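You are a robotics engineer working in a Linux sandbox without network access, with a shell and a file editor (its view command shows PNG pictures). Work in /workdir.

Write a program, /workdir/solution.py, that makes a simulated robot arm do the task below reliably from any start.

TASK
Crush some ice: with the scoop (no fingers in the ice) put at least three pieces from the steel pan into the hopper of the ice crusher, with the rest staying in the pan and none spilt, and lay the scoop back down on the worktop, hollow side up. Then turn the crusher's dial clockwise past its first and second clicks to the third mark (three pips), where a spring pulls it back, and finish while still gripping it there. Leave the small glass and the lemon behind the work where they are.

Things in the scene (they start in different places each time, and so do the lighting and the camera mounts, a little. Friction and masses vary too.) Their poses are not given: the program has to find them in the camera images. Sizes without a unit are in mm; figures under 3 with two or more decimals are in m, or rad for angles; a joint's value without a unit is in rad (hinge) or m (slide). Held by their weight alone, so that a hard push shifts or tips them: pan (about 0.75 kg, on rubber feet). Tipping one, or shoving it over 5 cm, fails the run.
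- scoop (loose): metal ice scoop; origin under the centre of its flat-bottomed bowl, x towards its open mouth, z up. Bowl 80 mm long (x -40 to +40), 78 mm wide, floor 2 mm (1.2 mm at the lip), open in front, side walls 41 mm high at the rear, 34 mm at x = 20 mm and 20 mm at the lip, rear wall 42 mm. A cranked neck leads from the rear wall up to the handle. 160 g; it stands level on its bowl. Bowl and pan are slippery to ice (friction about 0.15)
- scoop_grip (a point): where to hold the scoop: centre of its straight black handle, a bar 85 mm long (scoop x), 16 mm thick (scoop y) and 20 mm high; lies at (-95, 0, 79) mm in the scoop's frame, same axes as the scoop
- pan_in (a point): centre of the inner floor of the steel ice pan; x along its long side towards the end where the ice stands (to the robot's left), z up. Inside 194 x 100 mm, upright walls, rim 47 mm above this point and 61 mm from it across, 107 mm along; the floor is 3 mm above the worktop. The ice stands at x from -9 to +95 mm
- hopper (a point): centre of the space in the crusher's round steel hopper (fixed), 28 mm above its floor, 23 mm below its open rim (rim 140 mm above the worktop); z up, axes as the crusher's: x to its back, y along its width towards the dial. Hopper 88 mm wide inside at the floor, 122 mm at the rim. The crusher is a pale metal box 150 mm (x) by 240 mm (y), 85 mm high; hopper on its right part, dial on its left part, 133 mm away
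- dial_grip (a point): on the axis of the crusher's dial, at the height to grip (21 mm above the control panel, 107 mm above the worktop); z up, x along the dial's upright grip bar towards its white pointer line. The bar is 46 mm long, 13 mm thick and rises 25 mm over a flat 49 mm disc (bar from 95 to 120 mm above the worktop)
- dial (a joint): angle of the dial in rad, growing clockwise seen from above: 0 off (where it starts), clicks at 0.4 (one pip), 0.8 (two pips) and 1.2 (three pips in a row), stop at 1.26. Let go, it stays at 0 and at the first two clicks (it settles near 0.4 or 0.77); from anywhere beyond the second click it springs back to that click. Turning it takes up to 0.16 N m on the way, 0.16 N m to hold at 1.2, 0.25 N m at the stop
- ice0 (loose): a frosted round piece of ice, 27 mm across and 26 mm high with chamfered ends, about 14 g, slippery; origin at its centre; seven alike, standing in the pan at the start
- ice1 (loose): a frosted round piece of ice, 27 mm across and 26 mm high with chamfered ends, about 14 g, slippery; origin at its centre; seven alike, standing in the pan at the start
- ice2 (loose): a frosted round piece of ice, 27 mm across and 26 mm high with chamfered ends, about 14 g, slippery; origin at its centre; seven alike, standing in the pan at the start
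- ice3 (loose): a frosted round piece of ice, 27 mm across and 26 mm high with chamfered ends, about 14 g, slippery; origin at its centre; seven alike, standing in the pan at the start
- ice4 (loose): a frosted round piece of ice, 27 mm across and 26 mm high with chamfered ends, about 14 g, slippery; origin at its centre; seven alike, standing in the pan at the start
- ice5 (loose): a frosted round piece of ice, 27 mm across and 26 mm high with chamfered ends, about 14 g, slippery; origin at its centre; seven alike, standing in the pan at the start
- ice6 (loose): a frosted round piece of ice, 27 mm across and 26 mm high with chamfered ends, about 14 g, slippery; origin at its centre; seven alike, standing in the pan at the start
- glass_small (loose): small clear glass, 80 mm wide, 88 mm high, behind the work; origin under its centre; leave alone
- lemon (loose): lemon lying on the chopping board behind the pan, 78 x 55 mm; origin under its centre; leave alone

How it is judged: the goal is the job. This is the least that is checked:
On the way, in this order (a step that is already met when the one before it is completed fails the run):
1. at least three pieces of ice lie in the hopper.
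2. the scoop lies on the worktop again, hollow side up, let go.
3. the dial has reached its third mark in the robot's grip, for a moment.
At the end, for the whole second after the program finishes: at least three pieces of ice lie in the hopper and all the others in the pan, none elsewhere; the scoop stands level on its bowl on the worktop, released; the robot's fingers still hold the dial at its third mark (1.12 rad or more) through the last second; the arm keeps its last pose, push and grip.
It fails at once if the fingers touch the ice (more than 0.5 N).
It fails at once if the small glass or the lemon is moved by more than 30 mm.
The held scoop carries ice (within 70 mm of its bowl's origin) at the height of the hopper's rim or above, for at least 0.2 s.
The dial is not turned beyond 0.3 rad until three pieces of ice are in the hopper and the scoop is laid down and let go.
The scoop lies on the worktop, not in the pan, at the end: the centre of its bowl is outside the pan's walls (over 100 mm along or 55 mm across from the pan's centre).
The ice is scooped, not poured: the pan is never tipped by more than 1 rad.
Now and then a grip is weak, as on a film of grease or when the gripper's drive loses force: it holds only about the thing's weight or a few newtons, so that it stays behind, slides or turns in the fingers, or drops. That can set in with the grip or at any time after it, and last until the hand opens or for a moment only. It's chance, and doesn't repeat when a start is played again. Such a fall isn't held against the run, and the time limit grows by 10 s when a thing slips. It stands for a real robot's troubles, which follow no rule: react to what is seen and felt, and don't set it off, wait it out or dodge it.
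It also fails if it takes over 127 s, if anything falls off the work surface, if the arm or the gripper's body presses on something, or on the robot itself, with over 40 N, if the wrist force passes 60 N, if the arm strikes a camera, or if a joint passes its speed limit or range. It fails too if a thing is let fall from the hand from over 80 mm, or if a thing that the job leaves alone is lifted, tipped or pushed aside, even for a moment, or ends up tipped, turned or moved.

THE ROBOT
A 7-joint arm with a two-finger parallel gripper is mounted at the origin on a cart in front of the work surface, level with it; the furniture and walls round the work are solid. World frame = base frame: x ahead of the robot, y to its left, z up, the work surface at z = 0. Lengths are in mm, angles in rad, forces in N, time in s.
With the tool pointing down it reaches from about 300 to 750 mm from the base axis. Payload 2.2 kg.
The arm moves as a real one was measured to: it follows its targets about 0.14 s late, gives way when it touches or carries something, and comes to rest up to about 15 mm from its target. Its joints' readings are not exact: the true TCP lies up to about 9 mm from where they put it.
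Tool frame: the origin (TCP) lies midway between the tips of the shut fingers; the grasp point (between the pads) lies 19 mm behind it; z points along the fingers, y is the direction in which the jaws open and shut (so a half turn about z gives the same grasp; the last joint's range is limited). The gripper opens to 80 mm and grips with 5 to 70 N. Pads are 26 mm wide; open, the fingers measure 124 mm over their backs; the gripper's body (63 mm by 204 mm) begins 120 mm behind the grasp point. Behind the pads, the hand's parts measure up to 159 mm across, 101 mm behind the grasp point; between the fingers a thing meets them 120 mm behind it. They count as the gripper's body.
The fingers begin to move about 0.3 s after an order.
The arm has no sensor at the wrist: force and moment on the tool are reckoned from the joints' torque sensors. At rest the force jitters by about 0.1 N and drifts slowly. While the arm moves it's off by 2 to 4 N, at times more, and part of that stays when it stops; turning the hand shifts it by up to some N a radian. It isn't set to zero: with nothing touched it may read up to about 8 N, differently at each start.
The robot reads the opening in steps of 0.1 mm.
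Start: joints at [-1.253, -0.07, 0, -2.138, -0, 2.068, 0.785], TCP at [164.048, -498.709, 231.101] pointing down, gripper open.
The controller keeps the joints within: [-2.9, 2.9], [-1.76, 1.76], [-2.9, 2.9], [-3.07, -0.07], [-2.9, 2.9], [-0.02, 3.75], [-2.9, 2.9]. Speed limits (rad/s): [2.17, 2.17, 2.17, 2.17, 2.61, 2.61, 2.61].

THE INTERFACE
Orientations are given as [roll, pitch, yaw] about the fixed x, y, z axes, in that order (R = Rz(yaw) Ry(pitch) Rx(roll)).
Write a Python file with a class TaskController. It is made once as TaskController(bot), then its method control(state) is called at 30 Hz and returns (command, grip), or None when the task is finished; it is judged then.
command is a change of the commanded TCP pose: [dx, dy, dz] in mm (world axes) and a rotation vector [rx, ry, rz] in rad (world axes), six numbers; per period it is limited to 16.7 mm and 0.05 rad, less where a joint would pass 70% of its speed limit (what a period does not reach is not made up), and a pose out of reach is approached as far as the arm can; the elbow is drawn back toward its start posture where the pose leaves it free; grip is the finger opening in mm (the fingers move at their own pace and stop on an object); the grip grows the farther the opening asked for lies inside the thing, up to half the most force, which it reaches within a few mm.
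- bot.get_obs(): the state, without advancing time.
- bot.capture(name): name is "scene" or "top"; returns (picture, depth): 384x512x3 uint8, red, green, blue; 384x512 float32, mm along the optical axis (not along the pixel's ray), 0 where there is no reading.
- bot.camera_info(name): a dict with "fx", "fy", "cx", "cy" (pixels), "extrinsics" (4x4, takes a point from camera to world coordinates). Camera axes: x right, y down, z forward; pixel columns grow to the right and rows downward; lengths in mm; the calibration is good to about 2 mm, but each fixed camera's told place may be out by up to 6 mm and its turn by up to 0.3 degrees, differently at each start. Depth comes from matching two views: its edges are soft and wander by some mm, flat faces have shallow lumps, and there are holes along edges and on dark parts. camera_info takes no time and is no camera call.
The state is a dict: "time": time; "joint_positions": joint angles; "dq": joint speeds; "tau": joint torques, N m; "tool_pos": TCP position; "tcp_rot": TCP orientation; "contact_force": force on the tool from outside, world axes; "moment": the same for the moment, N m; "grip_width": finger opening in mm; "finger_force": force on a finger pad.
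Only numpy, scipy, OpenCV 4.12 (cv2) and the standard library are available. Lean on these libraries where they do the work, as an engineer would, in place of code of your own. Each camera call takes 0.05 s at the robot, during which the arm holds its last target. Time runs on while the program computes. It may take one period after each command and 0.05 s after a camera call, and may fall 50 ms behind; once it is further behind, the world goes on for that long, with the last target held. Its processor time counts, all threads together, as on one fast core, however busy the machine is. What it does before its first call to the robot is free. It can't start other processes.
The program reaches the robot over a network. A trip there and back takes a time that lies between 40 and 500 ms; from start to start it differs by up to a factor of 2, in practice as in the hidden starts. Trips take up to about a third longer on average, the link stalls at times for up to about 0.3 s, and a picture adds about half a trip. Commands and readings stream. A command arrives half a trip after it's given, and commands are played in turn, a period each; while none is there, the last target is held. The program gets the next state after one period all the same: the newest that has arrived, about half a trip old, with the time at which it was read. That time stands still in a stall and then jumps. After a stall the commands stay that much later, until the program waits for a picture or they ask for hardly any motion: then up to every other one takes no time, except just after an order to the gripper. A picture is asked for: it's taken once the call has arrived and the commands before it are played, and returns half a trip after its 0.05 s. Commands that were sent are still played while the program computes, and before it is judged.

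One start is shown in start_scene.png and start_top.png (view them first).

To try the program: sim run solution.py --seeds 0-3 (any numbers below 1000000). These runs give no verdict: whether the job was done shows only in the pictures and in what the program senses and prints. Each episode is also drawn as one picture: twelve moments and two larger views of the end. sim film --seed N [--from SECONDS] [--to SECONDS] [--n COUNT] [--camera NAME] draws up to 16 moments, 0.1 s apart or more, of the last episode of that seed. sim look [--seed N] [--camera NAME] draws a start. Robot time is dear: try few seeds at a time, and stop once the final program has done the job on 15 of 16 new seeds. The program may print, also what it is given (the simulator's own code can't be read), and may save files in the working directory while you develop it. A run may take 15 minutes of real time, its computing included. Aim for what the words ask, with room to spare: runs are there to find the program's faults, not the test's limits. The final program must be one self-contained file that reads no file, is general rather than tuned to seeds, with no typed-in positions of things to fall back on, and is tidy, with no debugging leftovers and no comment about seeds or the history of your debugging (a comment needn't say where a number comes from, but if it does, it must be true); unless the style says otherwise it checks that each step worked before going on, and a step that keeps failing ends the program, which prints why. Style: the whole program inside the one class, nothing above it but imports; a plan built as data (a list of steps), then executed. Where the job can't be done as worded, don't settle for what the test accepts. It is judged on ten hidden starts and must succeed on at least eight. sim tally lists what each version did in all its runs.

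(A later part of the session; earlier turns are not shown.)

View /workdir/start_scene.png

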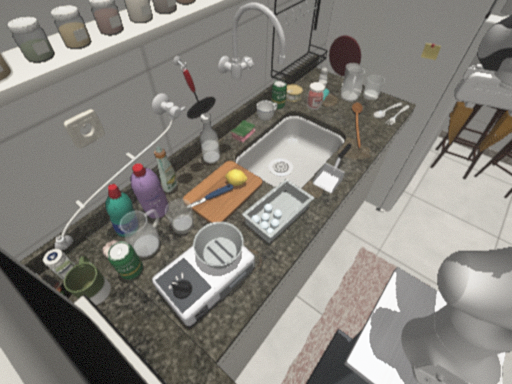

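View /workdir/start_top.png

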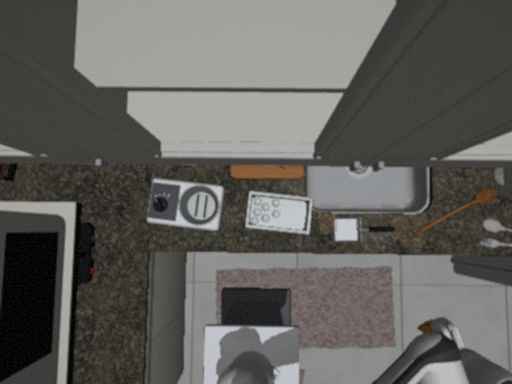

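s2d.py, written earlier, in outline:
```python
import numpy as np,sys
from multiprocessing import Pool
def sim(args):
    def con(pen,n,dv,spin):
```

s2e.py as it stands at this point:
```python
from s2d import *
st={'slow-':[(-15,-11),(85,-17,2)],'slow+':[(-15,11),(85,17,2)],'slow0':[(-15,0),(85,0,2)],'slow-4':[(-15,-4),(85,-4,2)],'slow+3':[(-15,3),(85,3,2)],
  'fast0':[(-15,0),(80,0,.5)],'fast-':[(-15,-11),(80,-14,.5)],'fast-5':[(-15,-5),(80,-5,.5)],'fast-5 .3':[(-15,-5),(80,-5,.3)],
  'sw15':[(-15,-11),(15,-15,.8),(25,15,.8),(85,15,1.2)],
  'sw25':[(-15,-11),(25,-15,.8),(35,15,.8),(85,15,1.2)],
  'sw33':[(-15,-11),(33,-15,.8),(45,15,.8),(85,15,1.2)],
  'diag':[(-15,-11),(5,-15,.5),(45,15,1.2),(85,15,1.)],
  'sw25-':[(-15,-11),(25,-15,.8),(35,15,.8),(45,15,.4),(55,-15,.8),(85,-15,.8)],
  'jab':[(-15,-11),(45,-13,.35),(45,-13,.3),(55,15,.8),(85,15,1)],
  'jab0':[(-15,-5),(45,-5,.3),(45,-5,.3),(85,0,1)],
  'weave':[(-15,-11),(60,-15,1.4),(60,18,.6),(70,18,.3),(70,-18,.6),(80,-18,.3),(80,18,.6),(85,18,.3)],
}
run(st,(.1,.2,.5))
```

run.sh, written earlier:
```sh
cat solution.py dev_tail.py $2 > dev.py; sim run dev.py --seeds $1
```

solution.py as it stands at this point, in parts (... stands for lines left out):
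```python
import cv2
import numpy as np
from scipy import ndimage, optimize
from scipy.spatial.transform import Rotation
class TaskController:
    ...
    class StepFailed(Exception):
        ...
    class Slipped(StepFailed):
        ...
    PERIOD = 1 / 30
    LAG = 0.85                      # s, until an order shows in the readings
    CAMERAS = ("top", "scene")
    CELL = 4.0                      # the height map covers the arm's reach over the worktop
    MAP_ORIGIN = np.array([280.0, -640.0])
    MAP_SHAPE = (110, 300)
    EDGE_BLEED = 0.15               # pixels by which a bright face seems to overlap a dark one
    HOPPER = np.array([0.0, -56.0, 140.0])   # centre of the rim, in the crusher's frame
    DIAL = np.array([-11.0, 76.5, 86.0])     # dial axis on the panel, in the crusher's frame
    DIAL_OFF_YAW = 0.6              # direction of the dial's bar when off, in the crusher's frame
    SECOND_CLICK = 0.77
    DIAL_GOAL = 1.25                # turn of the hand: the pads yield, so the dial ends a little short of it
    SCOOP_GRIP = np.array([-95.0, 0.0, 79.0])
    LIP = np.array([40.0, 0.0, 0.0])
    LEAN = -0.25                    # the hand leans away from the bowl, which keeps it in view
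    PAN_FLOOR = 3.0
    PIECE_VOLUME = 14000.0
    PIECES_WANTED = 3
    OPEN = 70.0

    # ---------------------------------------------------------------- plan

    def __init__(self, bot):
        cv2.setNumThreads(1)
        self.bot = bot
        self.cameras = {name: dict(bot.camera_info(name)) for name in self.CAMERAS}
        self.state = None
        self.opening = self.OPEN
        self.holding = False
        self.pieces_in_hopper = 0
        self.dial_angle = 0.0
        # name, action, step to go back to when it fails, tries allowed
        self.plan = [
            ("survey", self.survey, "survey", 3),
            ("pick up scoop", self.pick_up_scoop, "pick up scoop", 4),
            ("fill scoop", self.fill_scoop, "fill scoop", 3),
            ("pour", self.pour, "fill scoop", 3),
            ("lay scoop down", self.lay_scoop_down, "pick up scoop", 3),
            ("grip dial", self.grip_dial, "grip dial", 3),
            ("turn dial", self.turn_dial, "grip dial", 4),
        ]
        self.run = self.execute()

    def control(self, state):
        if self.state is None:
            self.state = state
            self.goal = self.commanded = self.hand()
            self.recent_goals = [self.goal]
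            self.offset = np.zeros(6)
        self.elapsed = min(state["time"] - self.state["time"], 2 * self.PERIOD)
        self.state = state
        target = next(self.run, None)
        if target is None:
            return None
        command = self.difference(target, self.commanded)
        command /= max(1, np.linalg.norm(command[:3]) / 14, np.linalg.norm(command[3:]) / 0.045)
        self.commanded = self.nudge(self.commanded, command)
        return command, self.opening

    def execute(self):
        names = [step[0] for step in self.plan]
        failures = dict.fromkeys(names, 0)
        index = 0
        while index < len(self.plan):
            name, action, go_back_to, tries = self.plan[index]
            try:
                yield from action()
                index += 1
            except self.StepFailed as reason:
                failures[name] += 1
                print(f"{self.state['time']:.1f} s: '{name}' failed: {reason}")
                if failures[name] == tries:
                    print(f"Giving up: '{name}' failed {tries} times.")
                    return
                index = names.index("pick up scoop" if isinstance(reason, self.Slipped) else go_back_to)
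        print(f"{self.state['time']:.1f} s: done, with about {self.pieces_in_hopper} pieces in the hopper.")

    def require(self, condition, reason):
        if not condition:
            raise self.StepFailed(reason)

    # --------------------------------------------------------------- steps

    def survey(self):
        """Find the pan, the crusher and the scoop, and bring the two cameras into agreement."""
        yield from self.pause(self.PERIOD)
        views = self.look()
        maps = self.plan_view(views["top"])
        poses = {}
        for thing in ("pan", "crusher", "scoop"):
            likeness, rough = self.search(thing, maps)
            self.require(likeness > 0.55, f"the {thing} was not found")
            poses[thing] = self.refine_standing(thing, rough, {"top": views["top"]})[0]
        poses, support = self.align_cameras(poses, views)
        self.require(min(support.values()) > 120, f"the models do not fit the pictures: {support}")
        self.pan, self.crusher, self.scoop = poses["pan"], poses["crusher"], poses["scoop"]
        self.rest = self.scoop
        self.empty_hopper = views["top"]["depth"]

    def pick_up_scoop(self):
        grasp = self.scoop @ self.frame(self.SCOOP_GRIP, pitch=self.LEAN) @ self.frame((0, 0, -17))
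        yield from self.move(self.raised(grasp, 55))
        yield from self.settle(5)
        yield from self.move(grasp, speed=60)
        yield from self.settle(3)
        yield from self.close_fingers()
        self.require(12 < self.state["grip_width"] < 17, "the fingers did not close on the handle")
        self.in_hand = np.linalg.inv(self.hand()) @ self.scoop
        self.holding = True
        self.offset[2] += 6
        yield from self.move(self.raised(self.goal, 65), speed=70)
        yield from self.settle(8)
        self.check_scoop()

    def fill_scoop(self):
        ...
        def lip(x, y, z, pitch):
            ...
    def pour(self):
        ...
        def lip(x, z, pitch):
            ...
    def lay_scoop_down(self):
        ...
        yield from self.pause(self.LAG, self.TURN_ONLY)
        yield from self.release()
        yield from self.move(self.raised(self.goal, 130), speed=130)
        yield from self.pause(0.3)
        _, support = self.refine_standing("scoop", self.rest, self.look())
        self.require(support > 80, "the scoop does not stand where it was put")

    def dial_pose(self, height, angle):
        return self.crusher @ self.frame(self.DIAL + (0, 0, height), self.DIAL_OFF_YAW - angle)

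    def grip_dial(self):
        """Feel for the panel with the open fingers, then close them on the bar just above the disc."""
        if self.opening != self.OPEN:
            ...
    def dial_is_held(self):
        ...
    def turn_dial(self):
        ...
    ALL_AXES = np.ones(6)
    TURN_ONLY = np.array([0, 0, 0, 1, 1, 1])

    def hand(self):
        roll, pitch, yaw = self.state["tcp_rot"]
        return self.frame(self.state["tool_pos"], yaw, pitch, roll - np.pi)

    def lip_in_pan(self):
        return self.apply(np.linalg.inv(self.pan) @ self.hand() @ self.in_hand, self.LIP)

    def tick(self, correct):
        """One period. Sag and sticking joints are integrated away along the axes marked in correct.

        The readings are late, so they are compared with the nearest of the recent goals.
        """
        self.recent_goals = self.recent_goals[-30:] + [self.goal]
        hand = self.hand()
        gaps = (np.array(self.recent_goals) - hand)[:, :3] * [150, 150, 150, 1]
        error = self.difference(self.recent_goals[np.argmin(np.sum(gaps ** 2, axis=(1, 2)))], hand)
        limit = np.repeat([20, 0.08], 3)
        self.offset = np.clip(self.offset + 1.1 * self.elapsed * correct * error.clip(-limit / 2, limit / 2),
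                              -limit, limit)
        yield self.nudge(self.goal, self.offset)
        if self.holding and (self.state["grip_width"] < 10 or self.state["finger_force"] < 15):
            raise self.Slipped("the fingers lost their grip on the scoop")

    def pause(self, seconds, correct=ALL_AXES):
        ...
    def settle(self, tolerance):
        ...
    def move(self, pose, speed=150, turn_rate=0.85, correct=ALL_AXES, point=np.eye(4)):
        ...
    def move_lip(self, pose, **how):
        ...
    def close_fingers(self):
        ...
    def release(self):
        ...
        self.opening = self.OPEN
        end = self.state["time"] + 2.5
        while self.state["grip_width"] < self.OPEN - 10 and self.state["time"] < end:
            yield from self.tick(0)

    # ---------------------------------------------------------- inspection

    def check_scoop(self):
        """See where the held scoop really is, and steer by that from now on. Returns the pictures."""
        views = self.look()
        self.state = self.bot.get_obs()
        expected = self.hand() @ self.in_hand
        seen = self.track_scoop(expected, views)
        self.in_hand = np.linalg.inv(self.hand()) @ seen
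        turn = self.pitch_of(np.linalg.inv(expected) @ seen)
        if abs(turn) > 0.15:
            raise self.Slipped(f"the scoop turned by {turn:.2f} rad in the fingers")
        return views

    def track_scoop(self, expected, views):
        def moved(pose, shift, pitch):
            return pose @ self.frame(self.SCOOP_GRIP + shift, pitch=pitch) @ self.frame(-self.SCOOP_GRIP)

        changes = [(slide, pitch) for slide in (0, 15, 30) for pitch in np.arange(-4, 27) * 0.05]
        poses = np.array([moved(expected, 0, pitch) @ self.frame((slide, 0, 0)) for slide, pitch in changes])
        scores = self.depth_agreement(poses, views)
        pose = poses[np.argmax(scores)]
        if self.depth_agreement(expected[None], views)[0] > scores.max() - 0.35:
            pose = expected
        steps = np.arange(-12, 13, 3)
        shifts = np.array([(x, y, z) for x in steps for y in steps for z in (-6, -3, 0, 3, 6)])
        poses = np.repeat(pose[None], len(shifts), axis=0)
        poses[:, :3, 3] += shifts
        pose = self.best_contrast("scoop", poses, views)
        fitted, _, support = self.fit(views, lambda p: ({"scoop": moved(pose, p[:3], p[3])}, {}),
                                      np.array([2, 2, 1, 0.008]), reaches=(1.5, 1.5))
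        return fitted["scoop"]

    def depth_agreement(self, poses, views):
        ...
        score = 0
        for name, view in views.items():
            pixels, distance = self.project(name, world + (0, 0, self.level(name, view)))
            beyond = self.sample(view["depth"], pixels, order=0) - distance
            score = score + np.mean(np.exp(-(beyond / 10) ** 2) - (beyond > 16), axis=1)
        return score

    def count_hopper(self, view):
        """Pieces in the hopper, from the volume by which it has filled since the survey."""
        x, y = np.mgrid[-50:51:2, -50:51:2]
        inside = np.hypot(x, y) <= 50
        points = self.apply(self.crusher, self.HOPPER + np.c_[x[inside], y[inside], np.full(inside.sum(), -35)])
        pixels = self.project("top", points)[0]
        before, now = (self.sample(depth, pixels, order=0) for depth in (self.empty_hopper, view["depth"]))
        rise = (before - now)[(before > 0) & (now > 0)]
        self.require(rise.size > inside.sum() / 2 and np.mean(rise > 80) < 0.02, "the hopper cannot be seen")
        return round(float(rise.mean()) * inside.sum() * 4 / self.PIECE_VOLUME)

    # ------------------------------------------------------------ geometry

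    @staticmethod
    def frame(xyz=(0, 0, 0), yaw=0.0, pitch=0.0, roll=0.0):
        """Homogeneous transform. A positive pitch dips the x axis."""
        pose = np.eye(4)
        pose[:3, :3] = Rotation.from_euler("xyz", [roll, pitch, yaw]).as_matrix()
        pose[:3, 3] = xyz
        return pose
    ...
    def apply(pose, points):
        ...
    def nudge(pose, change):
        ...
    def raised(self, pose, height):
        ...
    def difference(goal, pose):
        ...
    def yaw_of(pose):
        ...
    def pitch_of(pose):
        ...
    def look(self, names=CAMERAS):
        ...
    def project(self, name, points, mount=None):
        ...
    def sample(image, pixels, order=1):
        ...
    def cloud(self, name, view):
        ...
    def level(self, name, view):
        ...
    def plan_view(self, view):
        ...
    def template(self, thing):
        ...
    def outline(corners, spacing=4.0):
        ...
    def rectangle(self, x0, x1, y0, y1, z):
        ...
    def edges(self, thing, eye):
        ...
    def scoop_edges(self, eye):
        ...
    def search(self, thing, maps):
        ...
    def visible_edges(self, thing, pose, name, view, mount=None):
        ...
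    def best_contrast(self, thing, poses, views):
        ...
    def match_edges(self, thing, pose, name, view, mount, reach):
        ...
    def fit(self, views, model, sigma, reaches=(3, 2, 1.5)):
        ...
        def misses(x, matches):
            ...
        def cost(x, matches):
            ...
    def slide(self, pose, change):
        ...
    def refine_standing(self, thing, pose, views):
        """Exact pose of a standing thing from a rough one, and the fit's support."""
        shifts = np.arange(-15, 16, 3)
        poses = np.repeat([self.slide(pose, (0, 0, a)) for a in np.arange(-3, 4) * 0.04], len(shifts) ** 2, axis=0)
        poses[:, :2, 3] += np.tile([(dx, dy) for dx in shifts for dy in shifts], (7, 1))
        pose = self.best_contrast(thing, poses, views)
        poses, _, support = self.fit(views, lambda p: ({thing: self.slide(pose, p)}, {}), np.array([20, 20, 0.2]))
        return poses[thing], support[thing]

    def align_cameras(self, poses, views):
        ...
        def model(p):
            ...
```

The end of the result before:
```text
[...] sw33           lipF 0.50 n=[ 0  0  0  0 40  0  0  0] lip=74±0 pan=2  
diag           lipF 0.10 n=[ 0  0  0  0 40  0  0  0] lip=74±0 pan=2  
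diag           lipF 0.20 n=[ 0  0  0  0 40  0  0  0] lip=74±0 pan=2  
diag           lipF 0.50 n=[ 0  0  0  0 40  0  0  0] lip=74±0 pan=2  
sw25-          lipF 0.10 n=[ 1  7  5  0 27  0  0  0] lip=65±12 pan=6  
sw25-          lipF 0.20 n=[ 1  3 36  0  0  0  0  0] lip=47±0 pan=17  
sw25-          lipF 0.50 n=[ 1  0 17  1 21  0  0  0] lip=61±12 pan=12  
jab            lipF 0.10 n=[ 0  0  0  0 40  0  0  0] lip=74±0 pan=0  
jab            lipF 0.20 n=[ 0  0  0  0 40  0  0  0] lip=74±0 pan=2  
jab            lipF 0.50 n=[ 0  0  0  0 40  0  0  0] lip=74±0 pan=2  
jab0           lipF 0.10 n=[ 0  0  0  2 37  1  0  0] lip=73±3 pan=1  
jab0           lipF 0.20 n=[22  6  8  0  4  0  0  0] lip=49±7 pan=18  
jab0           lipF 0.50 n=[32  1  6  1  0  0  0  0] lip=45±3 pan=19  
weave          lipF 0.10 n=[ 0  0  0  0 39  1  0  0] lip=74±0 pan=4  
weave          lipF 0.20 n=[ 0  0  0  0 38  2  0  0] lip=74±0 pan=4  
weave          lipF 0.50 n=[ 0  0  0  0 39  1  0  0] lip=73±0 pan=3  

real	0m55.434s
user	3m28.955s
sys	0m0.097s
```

```bash
cd /workdir; cat > s2e.py <<'E'
from s2d import *
st={'slow+':[(-15,11),(85,17,2)],'slow+8':[(-15,8),(85,8,2)],
  'sw15':[(-15,-11),(15,-15,.8),(25,15,.8),(85,15,1.2)],
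  'sw25':[(-15,-11),(25,-15,.8),(35,15,.8),(85,15,1.2)],
  'sw25 8':[(-15,-8),(25,-8,.8),(35,10,.8),(85,10,1.2)],
  'sw45':[(-15,-11),(45,-15,.8),(50,15,.8),(85,15,1.2)],
}
run(st,(.1,.5))
E
time OMP_NUM_THREADS=1 python3 s2e.py a b
```

```text
slow+          lipF 0.10 n=[ 0  0  0  0 40  0  0  0] lip=74±0 pan=3  [39.+11.j 84.-37.j 52.+35.j 57.-12.j 84.+36.j 68.+12.j 84.-10.j]
slow+          lipF 0.50 n=[ 0  0  0  0 40  0  0  0] lip=74±0 pan=2  [39.+12.j 84.-37.j 53.+35.j 52.-12.j 84.+36.j 66.+11.j 84.-10.j]
slow+8         lipF 0.10 n=[ 0  0  3  0 37  0  0  0] lip=72±4 pan=4  [37. +8.j 84.-37.j 49.+32.j 51.-15.j 83.+36.j 64. +9.j 84.-10.j]
slow+8         lipF 0.50 n=[ 1  0  0  5 34  0  0  0] lip=71±5 pan=6  [40. +5.j 84.-37.j 48.+31.j 57.-16.j 83.+36.j 67.+12.j 84.-10.j]
sw15           lipF 0.10 n=[ 0  0  0  0 40  0  0  0] lip=74±0 pan=3  [38.+12.j 84.-37.j 54.+35.j 50.-12.j 84.+36.j 65.+10.j 84.-10.j]
sw15           lipF 0.50 n=[ 0  0  0  0 40  0  0  0] lip=74±0 pan=3  [38.+13.j 84.-37.j 54.+35.j 49.-12.j 84.+36.j 65.+10.j 84.-10.j]
sw25           lipF 0.10 n=[ 0  0  0  0 40  0  0  0] lip=74±0 pan=2  [39.+11.j 84.-37.j 52.+35.j 55.-12.j 84.+36.j 67.+12.j 84.-10.j]
sw25           lipF 0.50 n=[ 0  0  0  0 40  0  0  0] lip=74±0 pan=2  [38.+12.j 84.-37.j 54.+35.j 50.-12.j 84.+36.j 65.+10.j 84.-10.j]
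sw25 8         lipF 0.10 n=[ 0  0  0  0 40  0  0  0] lip=73±1 pan=3  [33. +7.j 84.-37.j 35.+34.j 60. +4.j 62.+34.j 84.+17.j 84.-10.j]
sw25 8         lipF 0.50 n=[ 0  0  0  2 38  0  0  0] lip=73±2 pan=4  [39. +8.j 84.-37.j 50.+33.j 56.-14.j 84.+36.j 66.+11.j 84.-10.j]
sw45           lipF 0.10 n=[ 0  0  0  0 40  0  0  0] lip=74±0 pan=1  [42.+10.j 84.-37.j 53.+35.j 57.-12.j 84.+36.j 69.+13.j 84.-10.j]
sw45           lipF 0.50 n=[ 0  0  0  0 40  0  0  0] lip=74±0 pan=1  [41.+10.j 84.-37.j 52.+35.j 57.-12.j 84.+36.j 68.+13.j 84.-10.j]

real	0m16.546s
user	1m1.696s
sys	0m0.094s
```

```bash
cd /workdir; cat > t3.py <<'E'
import pickle,numpy as np,cv2,sys
from solution import TaskController as T
R=[]
for key,idx in (('489891',(4,5,7)),('503619',(4,5,7))):
  c=T.__new__(T);d=pickle.load(open('data/r%s.pkl'%key,'rb'));c.cameras=d['cams']
  x,y=np.mgrid[100:-100:-1,150:-150:-1]
  for n in c.CAMERAS:
    px=c.project(n,c.apply(d['crusher'],np.dstack([x,y,x*0+100])))[0]
    a=c.sample(d['pics'][0]['raw'][n][1].astype('f4'),px,0); r=[]
    for i in idx:
        b=c.sample(d['pics'][i]['raw'][n][1].astype('f4'),px,0); ok=(a>0)&(b>0)
        print(key,n,i,np.median((a-b)[ok&(y>20)&(y<110)&(abs(x)<60)]),np.mean((a-b)[ok&(np.hypot(x,y+56)<50)]))
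        im=cv2.applyColorMap(((a-b+15)*6).clip(0,255).astype('u1'),cv2.COLORMAP_TURBO);im[~ok]=0;r.append(im)
    r.append(cv2.remap(d['pics'][i]['raw'][n][0][...,::-1],px[...,0].astype('f4'),px[...,1].astype('f4'),2))
    R.append(np.hstack(r))
cv2.imwrite('v.png',cv2.resize(np.vstack(R),None,fx=1.5,fy=1.5))
E
python3 t3.py
```

View /workdir/v.png

```text
489891 top 4 -1.0 37.42941
489891 top 5 -1.0 3.5724936
489891 top 7 0.0 2.128129
489891 scene 4 0.5 7.6529183
489891 scene 5 0.0 1.609491
489891 scene 7 -0.5 1.3777221
503619 top 4 -1.0 36.564068
503619 top 5 -2.0 -0.505018
503619 top 7 -1.0 -0.6043674
503619 scene 4 0.0 8.2628355
503619 scene 5 0.0 0.21750952
503619 scene 7 0.0 0.5879452
```

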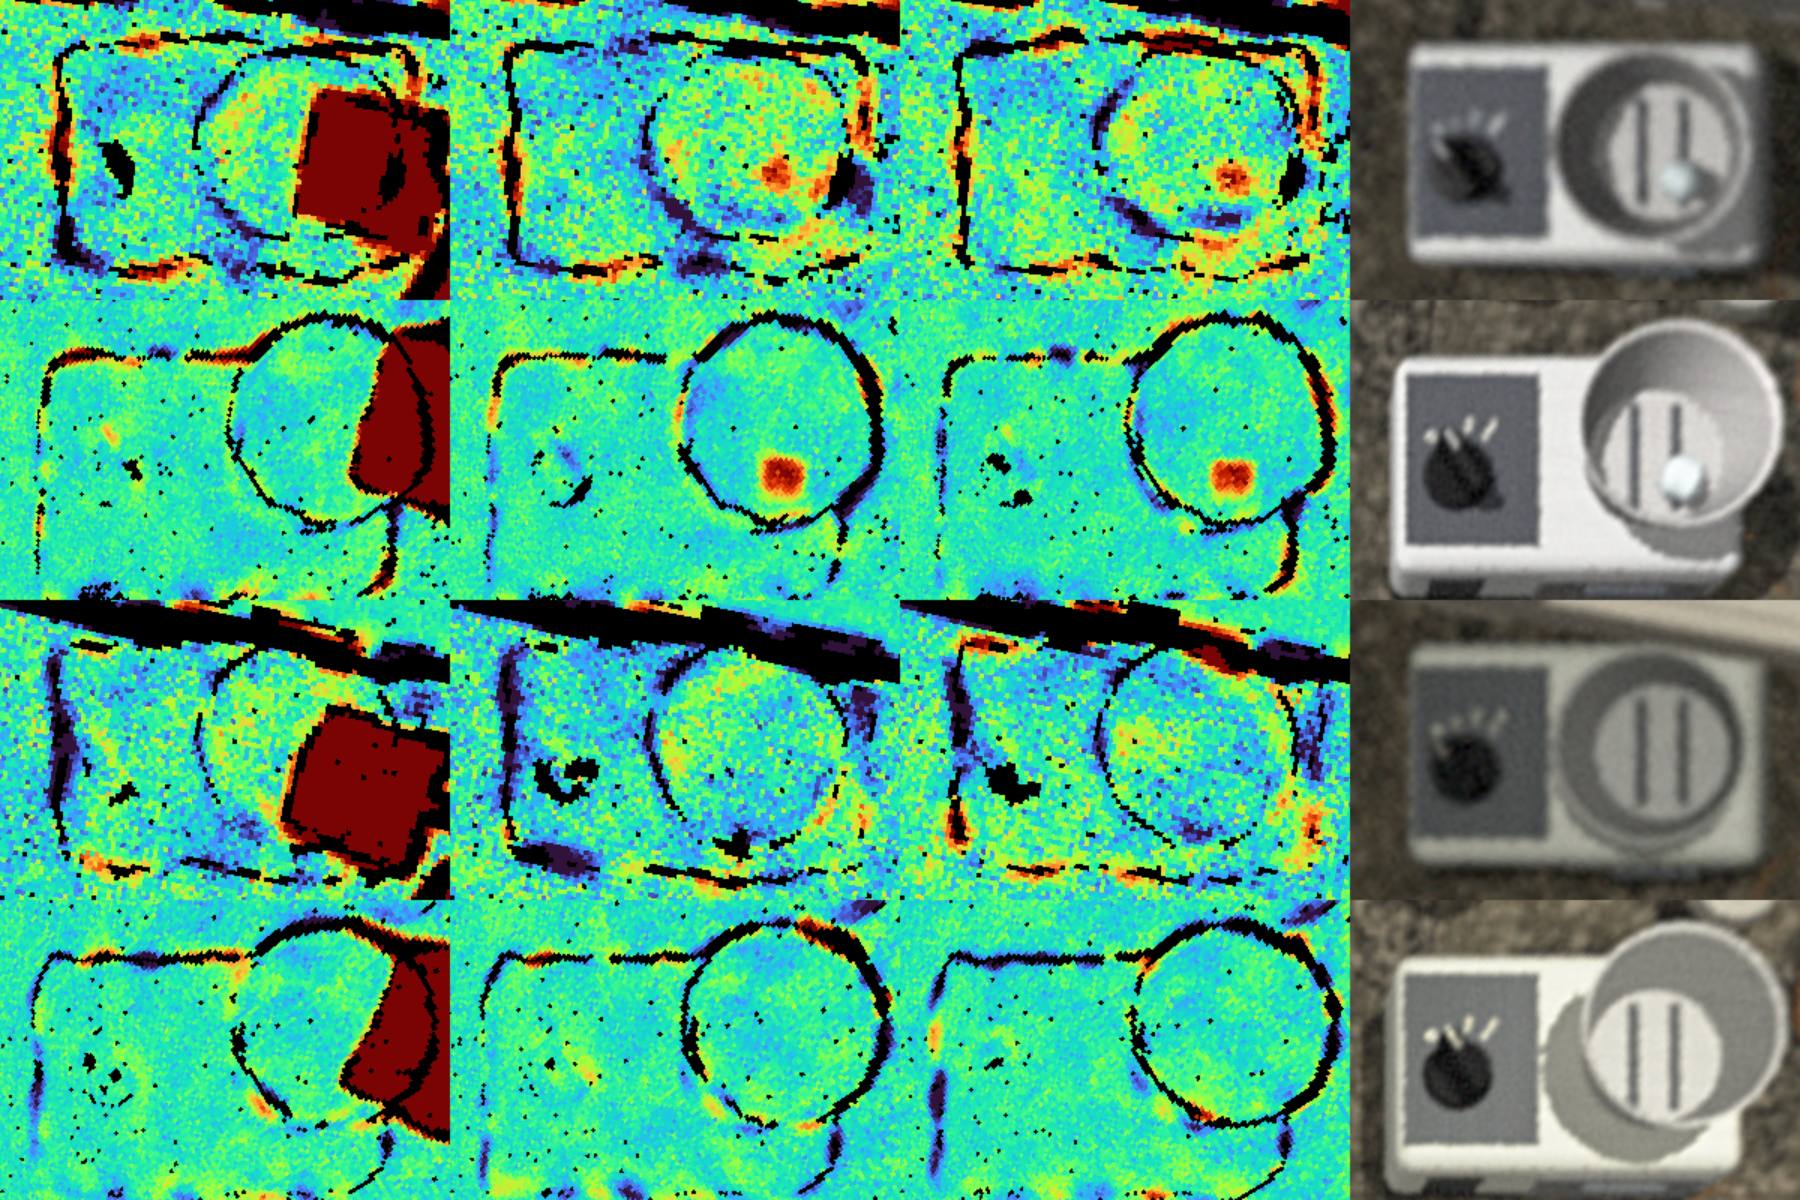

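```bash
cd /workdir; python3 - <<'E'
s=open('solution.py').read()
def R(a,b):
    global s
    assert s.count(a)==1,a
    s=s.replace(a,b)
def B(a,b,new):
    global s
    i=s.index(a);j=s.index(b,i); s=s[:i]+new+s[j:]
B("    def __init__","    def control",'''    def __init__(self, bot):
        cv2.setNumThreads(1)
        self.bot = bot
        self.cameras = {name: dict(bot.camera_info(name)) for name in self.CAMERAS}
        self.state = None
        self.opening = self.OPEN
        self.holding = False        # the fingers are closed on the scoop
        self.slipped = False        # the scoop has to be set down or found before it is used again
        self.carry_on = False       # a failing grip force is no reason to stop the present motion
        self.pieces_in_hopper = 0
        self.dial_angle = 0.0

        def always():
            return True

        def short_of_ice():
            return self.pieces_in_hopper < self.PIECES_WANTED

        # name, action, when it is needed, step to go back to when it fails, tries allowed
        self.plan = [
            ("survey", self.survey, always, "survey", 3),
            ("recover scoop", self.recover_scoop, lambda: self.slipped, "recover scoop", 3),
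            ("pick up scoop", self.pick_up_scoop, lambda: short_of_ice() or self.in_pan(self.scoop), "recover scoop", 4),
            ("dip scoop", self.dip_scoop, short_of_ice, "dip scoop", 3),
            ("fill scoop", self.fill_scoop, short_of_ice, "dip scoop", 3),
            ("pour", self.pour, short_of_ice, "dip scoop", 3),
            ("lay scoop down", self.lay_scoop_down, lambda: self.holding, "recover scoop", 3),
            ("grip dial", self.grip_dial, always, "grip dial", 3),
            ("turn dial", self.turn_dial, always, "grip dial", 4),
        ]
        self.run = self.execute()

''')
B("    def execute","    def require",'''    def execute(self):
        names = [step[0] for step in self.plan]
        failures = dict.fromkeys(names, 0)
        index = 0
        while index < len(self.plan):
            name, action, needed, go_back_to, tries = self.plan[index]
            self.carry_on = False
            try:
                if needed():
                    yield from action()
                index += 1
            except self.StepFailed as reason:
                failures[name] += 1
                print(f"{self.state['time']:.1f} s: '{name}' failed: {reason}")
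                if failures[name] == tries:
                    print(f"Giving up: '{name}' failed {tries} times.")
                    return
                if isinstance(reason, self.Slipped):
                    go_back_to = "recover scoop"
                self.slipped = go_back_to == "recover scoop"
                index = names.index(go_back_to)
        print(f"{self.state['time']:.1f} s: done, with about {self.pieces_in_hopper} pieces in the hopper.")

''')
R('''self.empty_hopper = views["top"]["depth"]''','''self.empty_hopper = views["scene"]["depth"]''')
B("    def pick_up_scoop","    def dial_pose",'''    def recover_scoop(self):
        """After a slip: set the scoop down if it still hangs in the fingers, and see where it stands."""
        self.carry_on = True
        if self.holding and self.state["grip_width"] > 10:
            yield from self.pause(self.LAG, self.TURN_ONLY)
            self.measure_scoop(self.look())
            scoop = self.hand() @ self.in_hand
            keeps_ice = self.in_pan(scoop) and self.lip_in_pan()[0] > 20 and self.pitch_of(scoop) < 0.3
            place = self.in_pan_frame(-25, 0, 0, 0) if keeps_ice else self.rest
            yield from self.set_down(place)
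            self.scoop, support = self.refine_standing("scoop", place, self.look())
            if support > 60:
                return
        yield from self.release()
        yield from self.move(self.raised(self.goal, max(260 - self.goal[2, 3], 0)))
        yield from self.move(self.aside, speed=220)
        yield from self.pause(0.3)
        views = self.look()
        self.pieces_in_hopper = self.count_hopper(views["scene"])
        self.pan = self.refine_standing("pan", self.pan, views)[0]
        likeness, rough = self.search("scoop", self.plan_view(views["top"]))
        self.scoop, support = self.refine_standing("scoop", self.raised(rough, self.PAN_FLOOR * self.in_pan(rough)), views)
        self.require(likeness > 0.45 and support > 100, "the scoop is not standing upright anywhere in view")

    def pick_up_scoop(self):
        grasp = self.scoop @ self.frame(self.SCOOP_GRIP, pitch=self.LEAN) @ self.frame(-self.PINCH)
        if np.linalg.norm(self.difference(grasp, self.goal)[:3]) > 40:
            yield from self.move(self.raised(grasp, 70), speed=200)
            yield from self.settle(8)
        yield from self.move(grasp, speed=70)
        yield from self.settle(4)
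        yield from self.close_fingers()
        self.require(12 < self.state["grip_width"] < 17, "the fingers did not close on the handle")
        self.in_hand = np.linalg.inv(self.hand()) @ self.scoop
        self.holding = True
        self.offset[2] += self.SAG
        self.dip_level = self.in_pan(self.scoop)
        lifted = self.raised(self.scoop, 70) @ self.frame(self.LIP, pitch=-0.15 * self.dip_level)
        yield from self.move_lip(lifted, speed=70)
        yield from self.settle(10)
        self.check_scoop(self.look(), 0.045)

    def dip_scoop(self):
        """Bring the lip to the pan's floor: steeply behind the ice, or level where the scoop just stood."""
        level, self.dip_level = self.dip_level, False
        if level:
            x, pitch = self.lip_in_pan()[0], 0.03
        else:
            x, pitch = -17, 0.55
            yield from self.move_lip(self.in_pan_frame(5, 0, 72, -0.1))
            yield from self.settle(8)
            views = self.look()
            self.pan = self.refine_standing("pan", self.pan, views)[0]
            self.check_scoop(views, 0.05)
            self.forward_offset = self.offset[:2].copy()
        yield from self.move_lip(self.in_pan_frame(x, 0, 58, pitch), turn_rate=0.5)
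        yield from self.settle(4)
        yield from self.move_lip(self.in_pan_frame(x, 0, 10, pitch), speed=40)
        yield from self.pause(self.LAG)
        if self.lip_in_pan()[2] > 22:
            yield from self.move_lip(self.in_pan_frame(x, 0, 72, pitch), correct=self.TURN_ONLY)
            raise self.StepFailed("the scoop came down on the pan's rim or on ice")

    def fill_scoop(self):
        """Push along a side wall, so that the ice is not wedged between it and the scoop.

        Each push asks for only a little more than the lip has reached, which keeps the force on
        the pan low. Where the ice jams all the same, the scoop changes over to the other wall.
        """
        def slide_to(x, y, **how):
            yield from self.move_lip(self.in_pan_frame(x, y, -6, 0.14), correct=self.TURN_ONLY, **how)

        def push_to(x, y):
            yield from slide_to(x, y, speed=35)
            yield from self.pause(self.LAG, self.TURN_ONLY)
            return self.lip_in_pan()[0]

        x, _, _ = self.lip_in_pan()
        side = 15
        self.set_offset([*self.forward_offset, 0])
        yield from self.move_lip(self.in_pan_frame(x, 10, -3, min(0.5, self.pitch_of(self.goal @ self.in_hand))),
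                                 speed=35, correct=self.TURN_ONLY)
        yield from slide_to(max(x, 12), side, turn_rate=0.28)
        reached = yield from push_to(62, side)
        for _ in range(4):
            before, reached = reached, (yield from push_to(min(reached + 19, 88), side))
            if reached > 69:
                break
            if reached < before + 4:
                side = -side
                yield from slide_to(reached + 2, side * 1.2, speed=40)
        yield from slide_to(reached + 1, side / 2, speed=40)
        self.set_offset([*self.forward_offset, self.SAG])
        yield from self.move_lip(self.in_pan_frame(reached - 3, 3, 20, -0.14), turn_rate=0.25, correct=self.TURN_ONLY)
        yield from self.move_lip(self.in_pan_frame(50, 0, 75, -0.27), speed=55, correct=self.TURN_ONLY)
        yield from self.settle(10)
        views = self.look()
        pushed_in, self.pan = self.in_pan_frame(reached, 0, 0, 0), self.refine_standing("pan", self.pan, views)[0]
        self.check_scoop(views, 0.09)
        self.require((np.linalg.inv(self.pan) @ pushed_in)[0, 3] > 52, "the scoop did not get under the ice")

    def pour(self):
        """Carry the ice mouth up to the hopper, tip it in, return over the resting place and count."""
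        rim = self.apply(self.crusher, self.HOPPER)
        towards = rim - self.pan[:3, 3]

        def lip(x, z, pitch):
            return self.frame(rim, np.arctan2(towards[1], towards[0])) @ self.frame((x, 0, z), pitch=pitch)

        self.carry_on = True
        yield from self.move_lip(self.in_pan_frame(60, 0, rim[2] + 40, -0.27), speed=110)
        yield from self.move_lip(lip(-10, 38, -0.22), speed=110)
        yield from self.settle(8)
        self.measure_scoop(self.look())
        yield from self.move_lip(lip(-10, 14, 0.08), turn_rate=0.4)
        yield from self.move_lip(lip(-10, 6, 0.45), turn_rate=0.22)
        yield from self.pause(self.LAG)
        yield from self.move_lip(lip(-20, 45, 0.1), turn_rate=0.45)
        yield from self.move_lip(self.in_pan_frame(0, 0, rim[2] + 10, 0), speed=180)
        yield from self.move_lip(self.raised(self.rest, 105) @ self.frame(self.LIP), speed=180)
        yield from self.settle(10)
        views = self.look()
        self.pieces_in_hopper = self.count_hopper(views["scene"])
        enough = self.pieces_in_hopper >= self.PIECES_WANTED
        self.check_scoop(views, np.inf if enough else 0.05)
        self.require(enough, f"only {self.pieces_in_hopper} pieces are in the hopper")

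    def lay_scoop_down(self):
        self.carry_on = True
        yield from self.set_down(self.rest)
        yield from self.move(self.raised(self.goal, 130), speed=130)
        yield from self.pause(0.3)
        self.scoop, support = self.refine_standing("scoop", self.rest, self.look())
        self.require(support > 100, "the scoop does not stand where it was put")

    def set_down(self, place):
        """Stand the scoop at place and let go. One that hangs mouth down is levelled by rolling it over its lip."""
        droop = max(self.pitch_of(self.in_hand) + self.LEAN - 0.15, 0)
        landing = place @ self.frame(self.LIP, pitch=droop)
        lip = self.goal @ self.in_hand @ self.frame(self.LIP)
        if np.linalg.norm(lip[:2, 3] - landing[:2, 3]) > 100:
            by_hopper = np.linalg.norm(lip[:2, 3] - self.apply(self.crusher, self.HOPPER)[:2]) < 130
            height = max(lip[2, 3], 180 if by_hopper else 85)
            yield from self.move_lip(self.raised(lip, height - lip[2, 3]), speed=90)
            yield from self.move_lip(self.raised(landing, height))
        yield from self.move_lip(self.raised(landing, 14), speed=70)
        yield from self.settle(5)
        self.set_offset([*self.offset[:2], 0])
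        yield from self.move_lip(self.raised(landing, -1), speed=30, correct=self.TURN_ONLY)
        if droop:
            self.in_hand = self.frame(self.PINCH, pitch=-droop) @ self.frame(-self.PINCH) @ self.in_hand
            yield from self.move_lip(self.raised(place, -8) @ self.frame(self.LIP),
                                     speed=55, correct=self.TURN_ONLY)
        yield from self.pause(self.LAG, self.TURN_ONLY)
        yield from self.release()

''')
R('''    def tick(self''','''    def in_pan(self, scoop):
        return bool(np.all(abs(self.apply(np.linalg.inv(self.pan), scoop[:3, 3])[:2]) < (105, 60)))

    def in_pan_frame(self, x, y, z, pitch):
        """A pose given relative to the centre of the pan's floor."""
        return self.pan @ self.frame((x, y, z + self.PAN_FLOOR), pitch=pitch)

    def set_offset(self, shift):
        """Replace the integrated position correction, without a jump in the command."""
        self.goal = self.frame(self.offset[:3] - shift) @ self.goal
        self.offset[:3] = shift

    def tick(self''')
R('''        if self.holding and (self.state["grip_width"] < 10 or self.state["finger_force"] < 15):
            raise self.Slipped("the fingers lost their grip on the scoop")''','''        if self.holding and self.state["grip_width"] < 10:
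            self.holding = False
            raise self.Slipped("the scoop fell out of the fingers")
        if self.holding and self.state["finger_force"] < 15 and not self.carry_on:
            raise self.Slipped("the fingers lost their force")''')
B("    def check_scoop","    def track_scoop",'''    def measure_scoop(self, views):
        """See where the held scoop really is and steer by that from now on. Returns how far it has turned."""
        self.state = self.bot.get_obs()
        expected = self.hand() @ self.in_hand
        seen = self.track_scoop(expected, views)
        self.in_hand = np.linalg.inv(self.hand()) @ seen
        return self.pitch_of(np.linalg.inv(expected) @ seen)

    def check_scoop(self, views, turn_allowed):
        turn = self.measure_scoop(views)
        if abs(turn) > turn_allowed:
            raise self.Slipped(f"the scoop turned by {turn:.2f} rad in the fingers")

''')
R("np.arange(-4, 27) * 0.05","np.arange(-8, 27) * 0.05")
B("    def count_hopper","    # ------------------------------------------------------------ geometry",'''    def count_hopper(self, view):
        """Pieces in the hopper, from the volume by which the scene camera sees it filled since the survey."""
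        x, y = np.mgrid[-56:57:2, -56:57:2]
        points = self.apply(self.crusher, self.HOPPER + np.dstack([x, y, np.full(x.shape, -33)]))
        pixels = self.project("scene", points)[0]
        before, now = (self.sample(depth, pixels, order=0) for depth in (self.empty_hopper, view["depth"]))
        eye = self.cameras["scene"]["extrinsics"][:3, 3]
        at_rim = points + (eye - points) * 33 / (eye[2] - points[..., 2:])
        shown = (np.linalg.norm(at_rim - self.apply(self.crusher, self.HOPPER), axis=2) < 56) & (np.hypot(x, y) < 56)
        valid = shown & (before > 0) & (now > 0) & (before - now < 70)
        self.require(valid.sum() > 0.6 * shown.sum(), "the hopper cannot be seen")
        rise = ndimage.gaussian_filter((before - now) * valid, 1.5) / (ndimage.gaussian_filter(valid * 1.0, 1.5) + 1e-3)
        return round(float(rise[shown & (rise > 5)].sum()) * 4 / self.PIECE_VOLUME)

''')
R("    LEAN =","    PINCH = np.array([0.0, 0.0, 17.0])       # where the handle lies between the pads, in the hand's frame\n    SAG = 6.0                       # the arm gives way by this much under the scoop's weight\n    LEAN =")
R("self.goal = self.commanded = self.hand()","self.goal = self.commanded = self.hand()\n            self.aside = self.raised(self.goal, 30)")
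R("self.offset = np.zeros(6)","self.offset = np.zeros(6)\n            self.forward_offset = np.zeros(2)")
R("shifts = np.arange(-15, 16, 3)","shifts = np.arange(-24, 25, 3)")
open('solution.py','w').write(s)
t=open('dev_tail.py').read()
t=t.replace("    def lip_in_pan","""    def refine_standing(s,th,p,v):
        r=super().refine_standing(th,p,v)
        if s.tag!='survey': print('   stand',th,(np.linalg.inv(p)@r[0])[:2,3].round(1),'%.2f'%(s.yaw_of(r[0])-s.yaw_of(p)),r[1])
        return r
    def lip_in_pan""")
open('dev_tail.py','w').write(t)
E
sh run.sh 0-2
```

```text
seed 0: ran (81.91 s, 1.53 s of it while the program computed)
  peaks (forces smoothed over 0.04 s; joint_speed as a share of its limit): {'wrist_N': 9.19, 'joint_speed': 0.46}
  printed:
    [survey 0.0]
    [pick up scoop 0.1]
       track 12.2 [-1.3  2.2 -0. ] pitch 0.017 agree [1.47 1.53] 
    [dip scoop 12.2]
       stand pan [-0.1 -0.1] 0.00 299
       track 15.2 [-2.1 -0.3 -4.3] pitch -0.003 agree [1.58 1.61] 
       lip 20.4 [-16.4   5.8  18.2]
    [fill scoop 20.4]
       lip 20.4 [-16.4   5.8  18.2]
       lip 24.7 [42.9  8.7 -4.3]
       lip 25.9 [43.6  8.5 -4.1]
       lip 28.3 [ 49.  -16.3  -1.7]
       lip 29.3 [ 54.4 -18.4  -2.3]
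       lip 30.4 [ 60.7 -20.8  -2.9]
       stand pan [21.2 -7.7] -0.01 309
       track 34.9 [-0.3  0.3  0.2] pitch 0.002 agree [1.71 1.71] 
    34.9 s: 'fill scoop' failed: the scoop did not get under the ice
    [dip scoop 34.9]
       stand pan [-0.1 -0.1] 0.00 292
       track 37.3 [-0.2 -1.1 -1.5] pitch -0.006 agree [1.62 1.67] 
       lip 42.0 [-16.6   5.1  17.7]
    [fill scoop 42.0]
       lip 42.0 [-16.6   5.1  17.7]
       lip 46.3 [40.6 11.7 -4. ]
       lip 47.5 [41.3 11.4 -3.9]
       lip 49.8 [ 46.4 -11.4  -0.8]
       lip 50.9 [ 50.1 -13.   -0.9]
       lip 53.2 [56.7  8.9 -6. ]
       stand pan [8.  0.2] -0.03 301
       track 57.5 [-1.5  2.  -0.6] pitch 0.018 agree [1.33 1.35] 
    57.5 s: 'fill scoop' failed: the scoop did not get under the ice
    [dip scoop 57.5]
       stand pan [-0.2  0. ] 0.00 285
       track 60.2 [-0.5 -1.9 -2.3] pitch -0.003 agree [1.41 1.35] 
       lip 64.7 [-16.7   5.   17.2]
    [fill scoop 64.7]
       lip 64.7 [-16.7   5.   17.2]
       lip 69.1 [50.3 10.5 -2. ]
       lip 70.3 [51.7 10.2 -1.6]
       lip 72.6 [58.5 -2.1 -0.7]
       lip 73.7 [63.4 -7.4 -2.9]
       lip 74.8 [67.2 -9.7 -3.1]
       stand pan [18.4 -2.9] -0.02 309
       track 80.3 [-2.7  1.9 -0.5] pitch 0.024 agree [1.46 1.62] 
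    80.3 s: 'fill scoop' failed: the scoop did not get under the ice
    Giving up: 'fill scoop' failed 3 times.
    key 503843
seed 1: ran (87.28 s, 1.66 s of it while the program computed)
  peaks (forces smoothed over 0.04 s; joint_speed as a share of its limit): {'wrist_N': 10.65, 'joint_speed': 0.47}
  printed:
    [survey 0.0]
    [pick up scoop 0.0]
       track 12.7 [-0.9  1.2 -2.4] pitch -0.006 agree [1.34 1.41] 
    [dip scoop 12.7]
       stand pan [-0.1  0.3] -0.01 268
       track 15.9 [-1.9  1.4  0.6] pitch 0.000 agree [1.68 1.72] 
       lip 20.7 [-16.7   4.3  18. ]
    [fill scoop 20.7]
       lip 20.7 [-16.7   4.3  18. ]
       lip 25.1 [43.  12.4 -2. ]
       lip 26.2 [43.5 12.1 -1.9]
       lip 28.6 [48.7  1.3 -0.4]
       lip 29.8 [50.2 -2.  -3.1]
       lip 32.0 [53.2  0.7 -2.3]
       stand pan [12.5 -6.4] -0.02 283
       track 37.5 [-2.  -1.7 -1.1] pitch 0.009 agree [1.48 1.56] 
    37.5 s: 'fill scoop' failed: the scoop did not get under the ice
    [dip scoop 37.5]
       stand pan [ 0.  -0.1] 0.00 275
       track 40.5 [ 0.5  1.4 -1.2] pitch -0.008 agree [1.66 1.56] 
       lip 45.1 [-16.8   5.   18. ]
    [fill scoop 45.1]
       lip 45.1 [-16.8   5.   18. ]
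       lip 49.5 [42.2 11.3 -2.7]
       lip 50.6 [42.5 11.  -2.4]
       lip 53.0 [47.9 -1.  -1.4]
       lip 54.2 [49.7 -5.  -4.2]
       lip 56.5 [52.9 -1.4 -3.6]
       stand pan [13.3 -8.2] -0.02 285
       track 61.9 [-0.5 -1.3  1.2] pitch 0.010 agree [1.37 1.5 ] 
    61.9 s: 'fill scoop' failed: the scoop did not get under the ice
    [dip scoop 61.9]
       stand pan [-0.1 -0.1] -0.00 273
       track 64.4 [1.8 2.5 1.3] pitch 0.004 agree [1.54 1.45] 
       lip 69.1 [-17.    5.2  17.8]
    [fill scoop 69.1]
       lip 69.1 [-17.    5.2  17.8]
       lip 73.5 [42.8 11.9 -2.6]
       lip 74.6 [43.1 11.8 -2.5]
       lip 76.9 [48.6 -3.  -1.7]
       lip 78.1 [51.  -7.  -4.1]
       lip 80.3 [55.  -2.3 -3.8]
       stand pan [ 12.1 -11.2] -0.01 283
       track 85.7 [-2.3 -1.4 -1.7] pitch 0.004 agree [1.44 1.45] 
    85.7 s: 'fill scoop' failed: the scoop did not get under the ice
    Giving up: 'fill scoop' failed 3 times.
    key 503619
seed 2: ran (85.1 s, 1.71 s of it while the program computed)
  peaks (forces smoothed over 0.04 s; joint_speed as a share of its limit): {'wrist_N': 8.79, 'joint_speed': 0.46}
  printed:
    [survey 0.0]
    [pick up scoop 0.1]
       track 12.9 [-0.8 -0.8 -0. ] pitch 0.012 agree [1.41 1.46] 
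    [dip scoop 12.9]
       stand pan [-0.1  0. ] 0.00 279
       track 16.1 [-1.9 -0.2 -2.4] pitch -0.002 agree [1.38 1.39] 
       lip 21.2 [-16.6   4.9  18.5]
    [fill scoop 21.2]
       lip 21.2 [-16.6   4.9  18.5]
       lip 25.6 [44.4 12.3 -2.3]
       lip 26.8 [46.6 11.7 -1.6]
       lip 29.0 [55.6 -3.5 -0.3]
       lip 30.2 [ 61.  -19.2  -1.8]
       lip 31.4 [ 64.6 -19.9  -1.9]
       stand pan [22.  -3.7] 0.00 303
       track 36.8 [ 0.1  0.2 -0.6] pitch 0.003 agree [1.34 1.4 ] 
    36.8 s: 'fill scoop' failed: the scoop did not get under the ice
    [dip scoop 36.8]
       stand pan [-0.1  0. ] -0.00 291
       track 39.8 [-1.4 -0.8 -1.6] pitch -0.006 agree [1.41 1.44] 
       lip 44.6 [-17.    4.7  18.4]
    [fill scoop 44.6]
       lip 44.6 [-17.    4.7  18.4]
       lip 49.0 [42.7 11.8 -2. ]
       lip 50.2 [43.6 11.1 -1.4]
       lip 52.5 [49.  -0.8 -0.9]
       lip 53.6 [52.4 -6.2 -4.6]
       lip 55.8 [55.3 -1.1 -4.3]
       stand pan [19.1 -4. ] -0.02 308
       track 61.4 [0.8 0.6 1.5] pitch 0.008 agree [1.47 1.48] 
    61.4 s: 'fill scoop' failed: the scoop did not get under the ice
    [dip scoop 61.4]
       stand pan [-0.1  0.1] -0.00 294
       track 64.3 [-0.6  0.1 -0.3] pitch 0.000 agree [1.38 1.37] 
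       lip 68.7 [-17.9   6.4  18.3]
    [fill scoop 68.7]
       lip 68.7 [-17.9   6.4  18.3]
       lip 73.1 [43.7 12.5 -1.7]
       lip 74.3 [46.7 12.7 -0.6]
       lip 76.5 [54.7 -0.7 -0.8]
       lip 77.7 [61.5 -7.7 -4.5]
       lip 78.9 [ 67.2 -10.8  -4.2]
       stand pan [26.  -9.5] -0.04 306
       track 83.5 [1.6 2.7 3. ] pitch 0.013 agree [1.46 1.13] 
    83.5 s: 'fill scoop' failed: the scoop did not get under the ice
    Giving up: 'fill scoop' failed 3 times.
    key 489891
seed 0 drawn, picture: /workdir/pics/film_16_0.png
seed 1 drawn, picture: /workdir/pics/film_16_1.png
seed 2 drawn, picture: /workdir/pics/film_16_2.png
3 run
```

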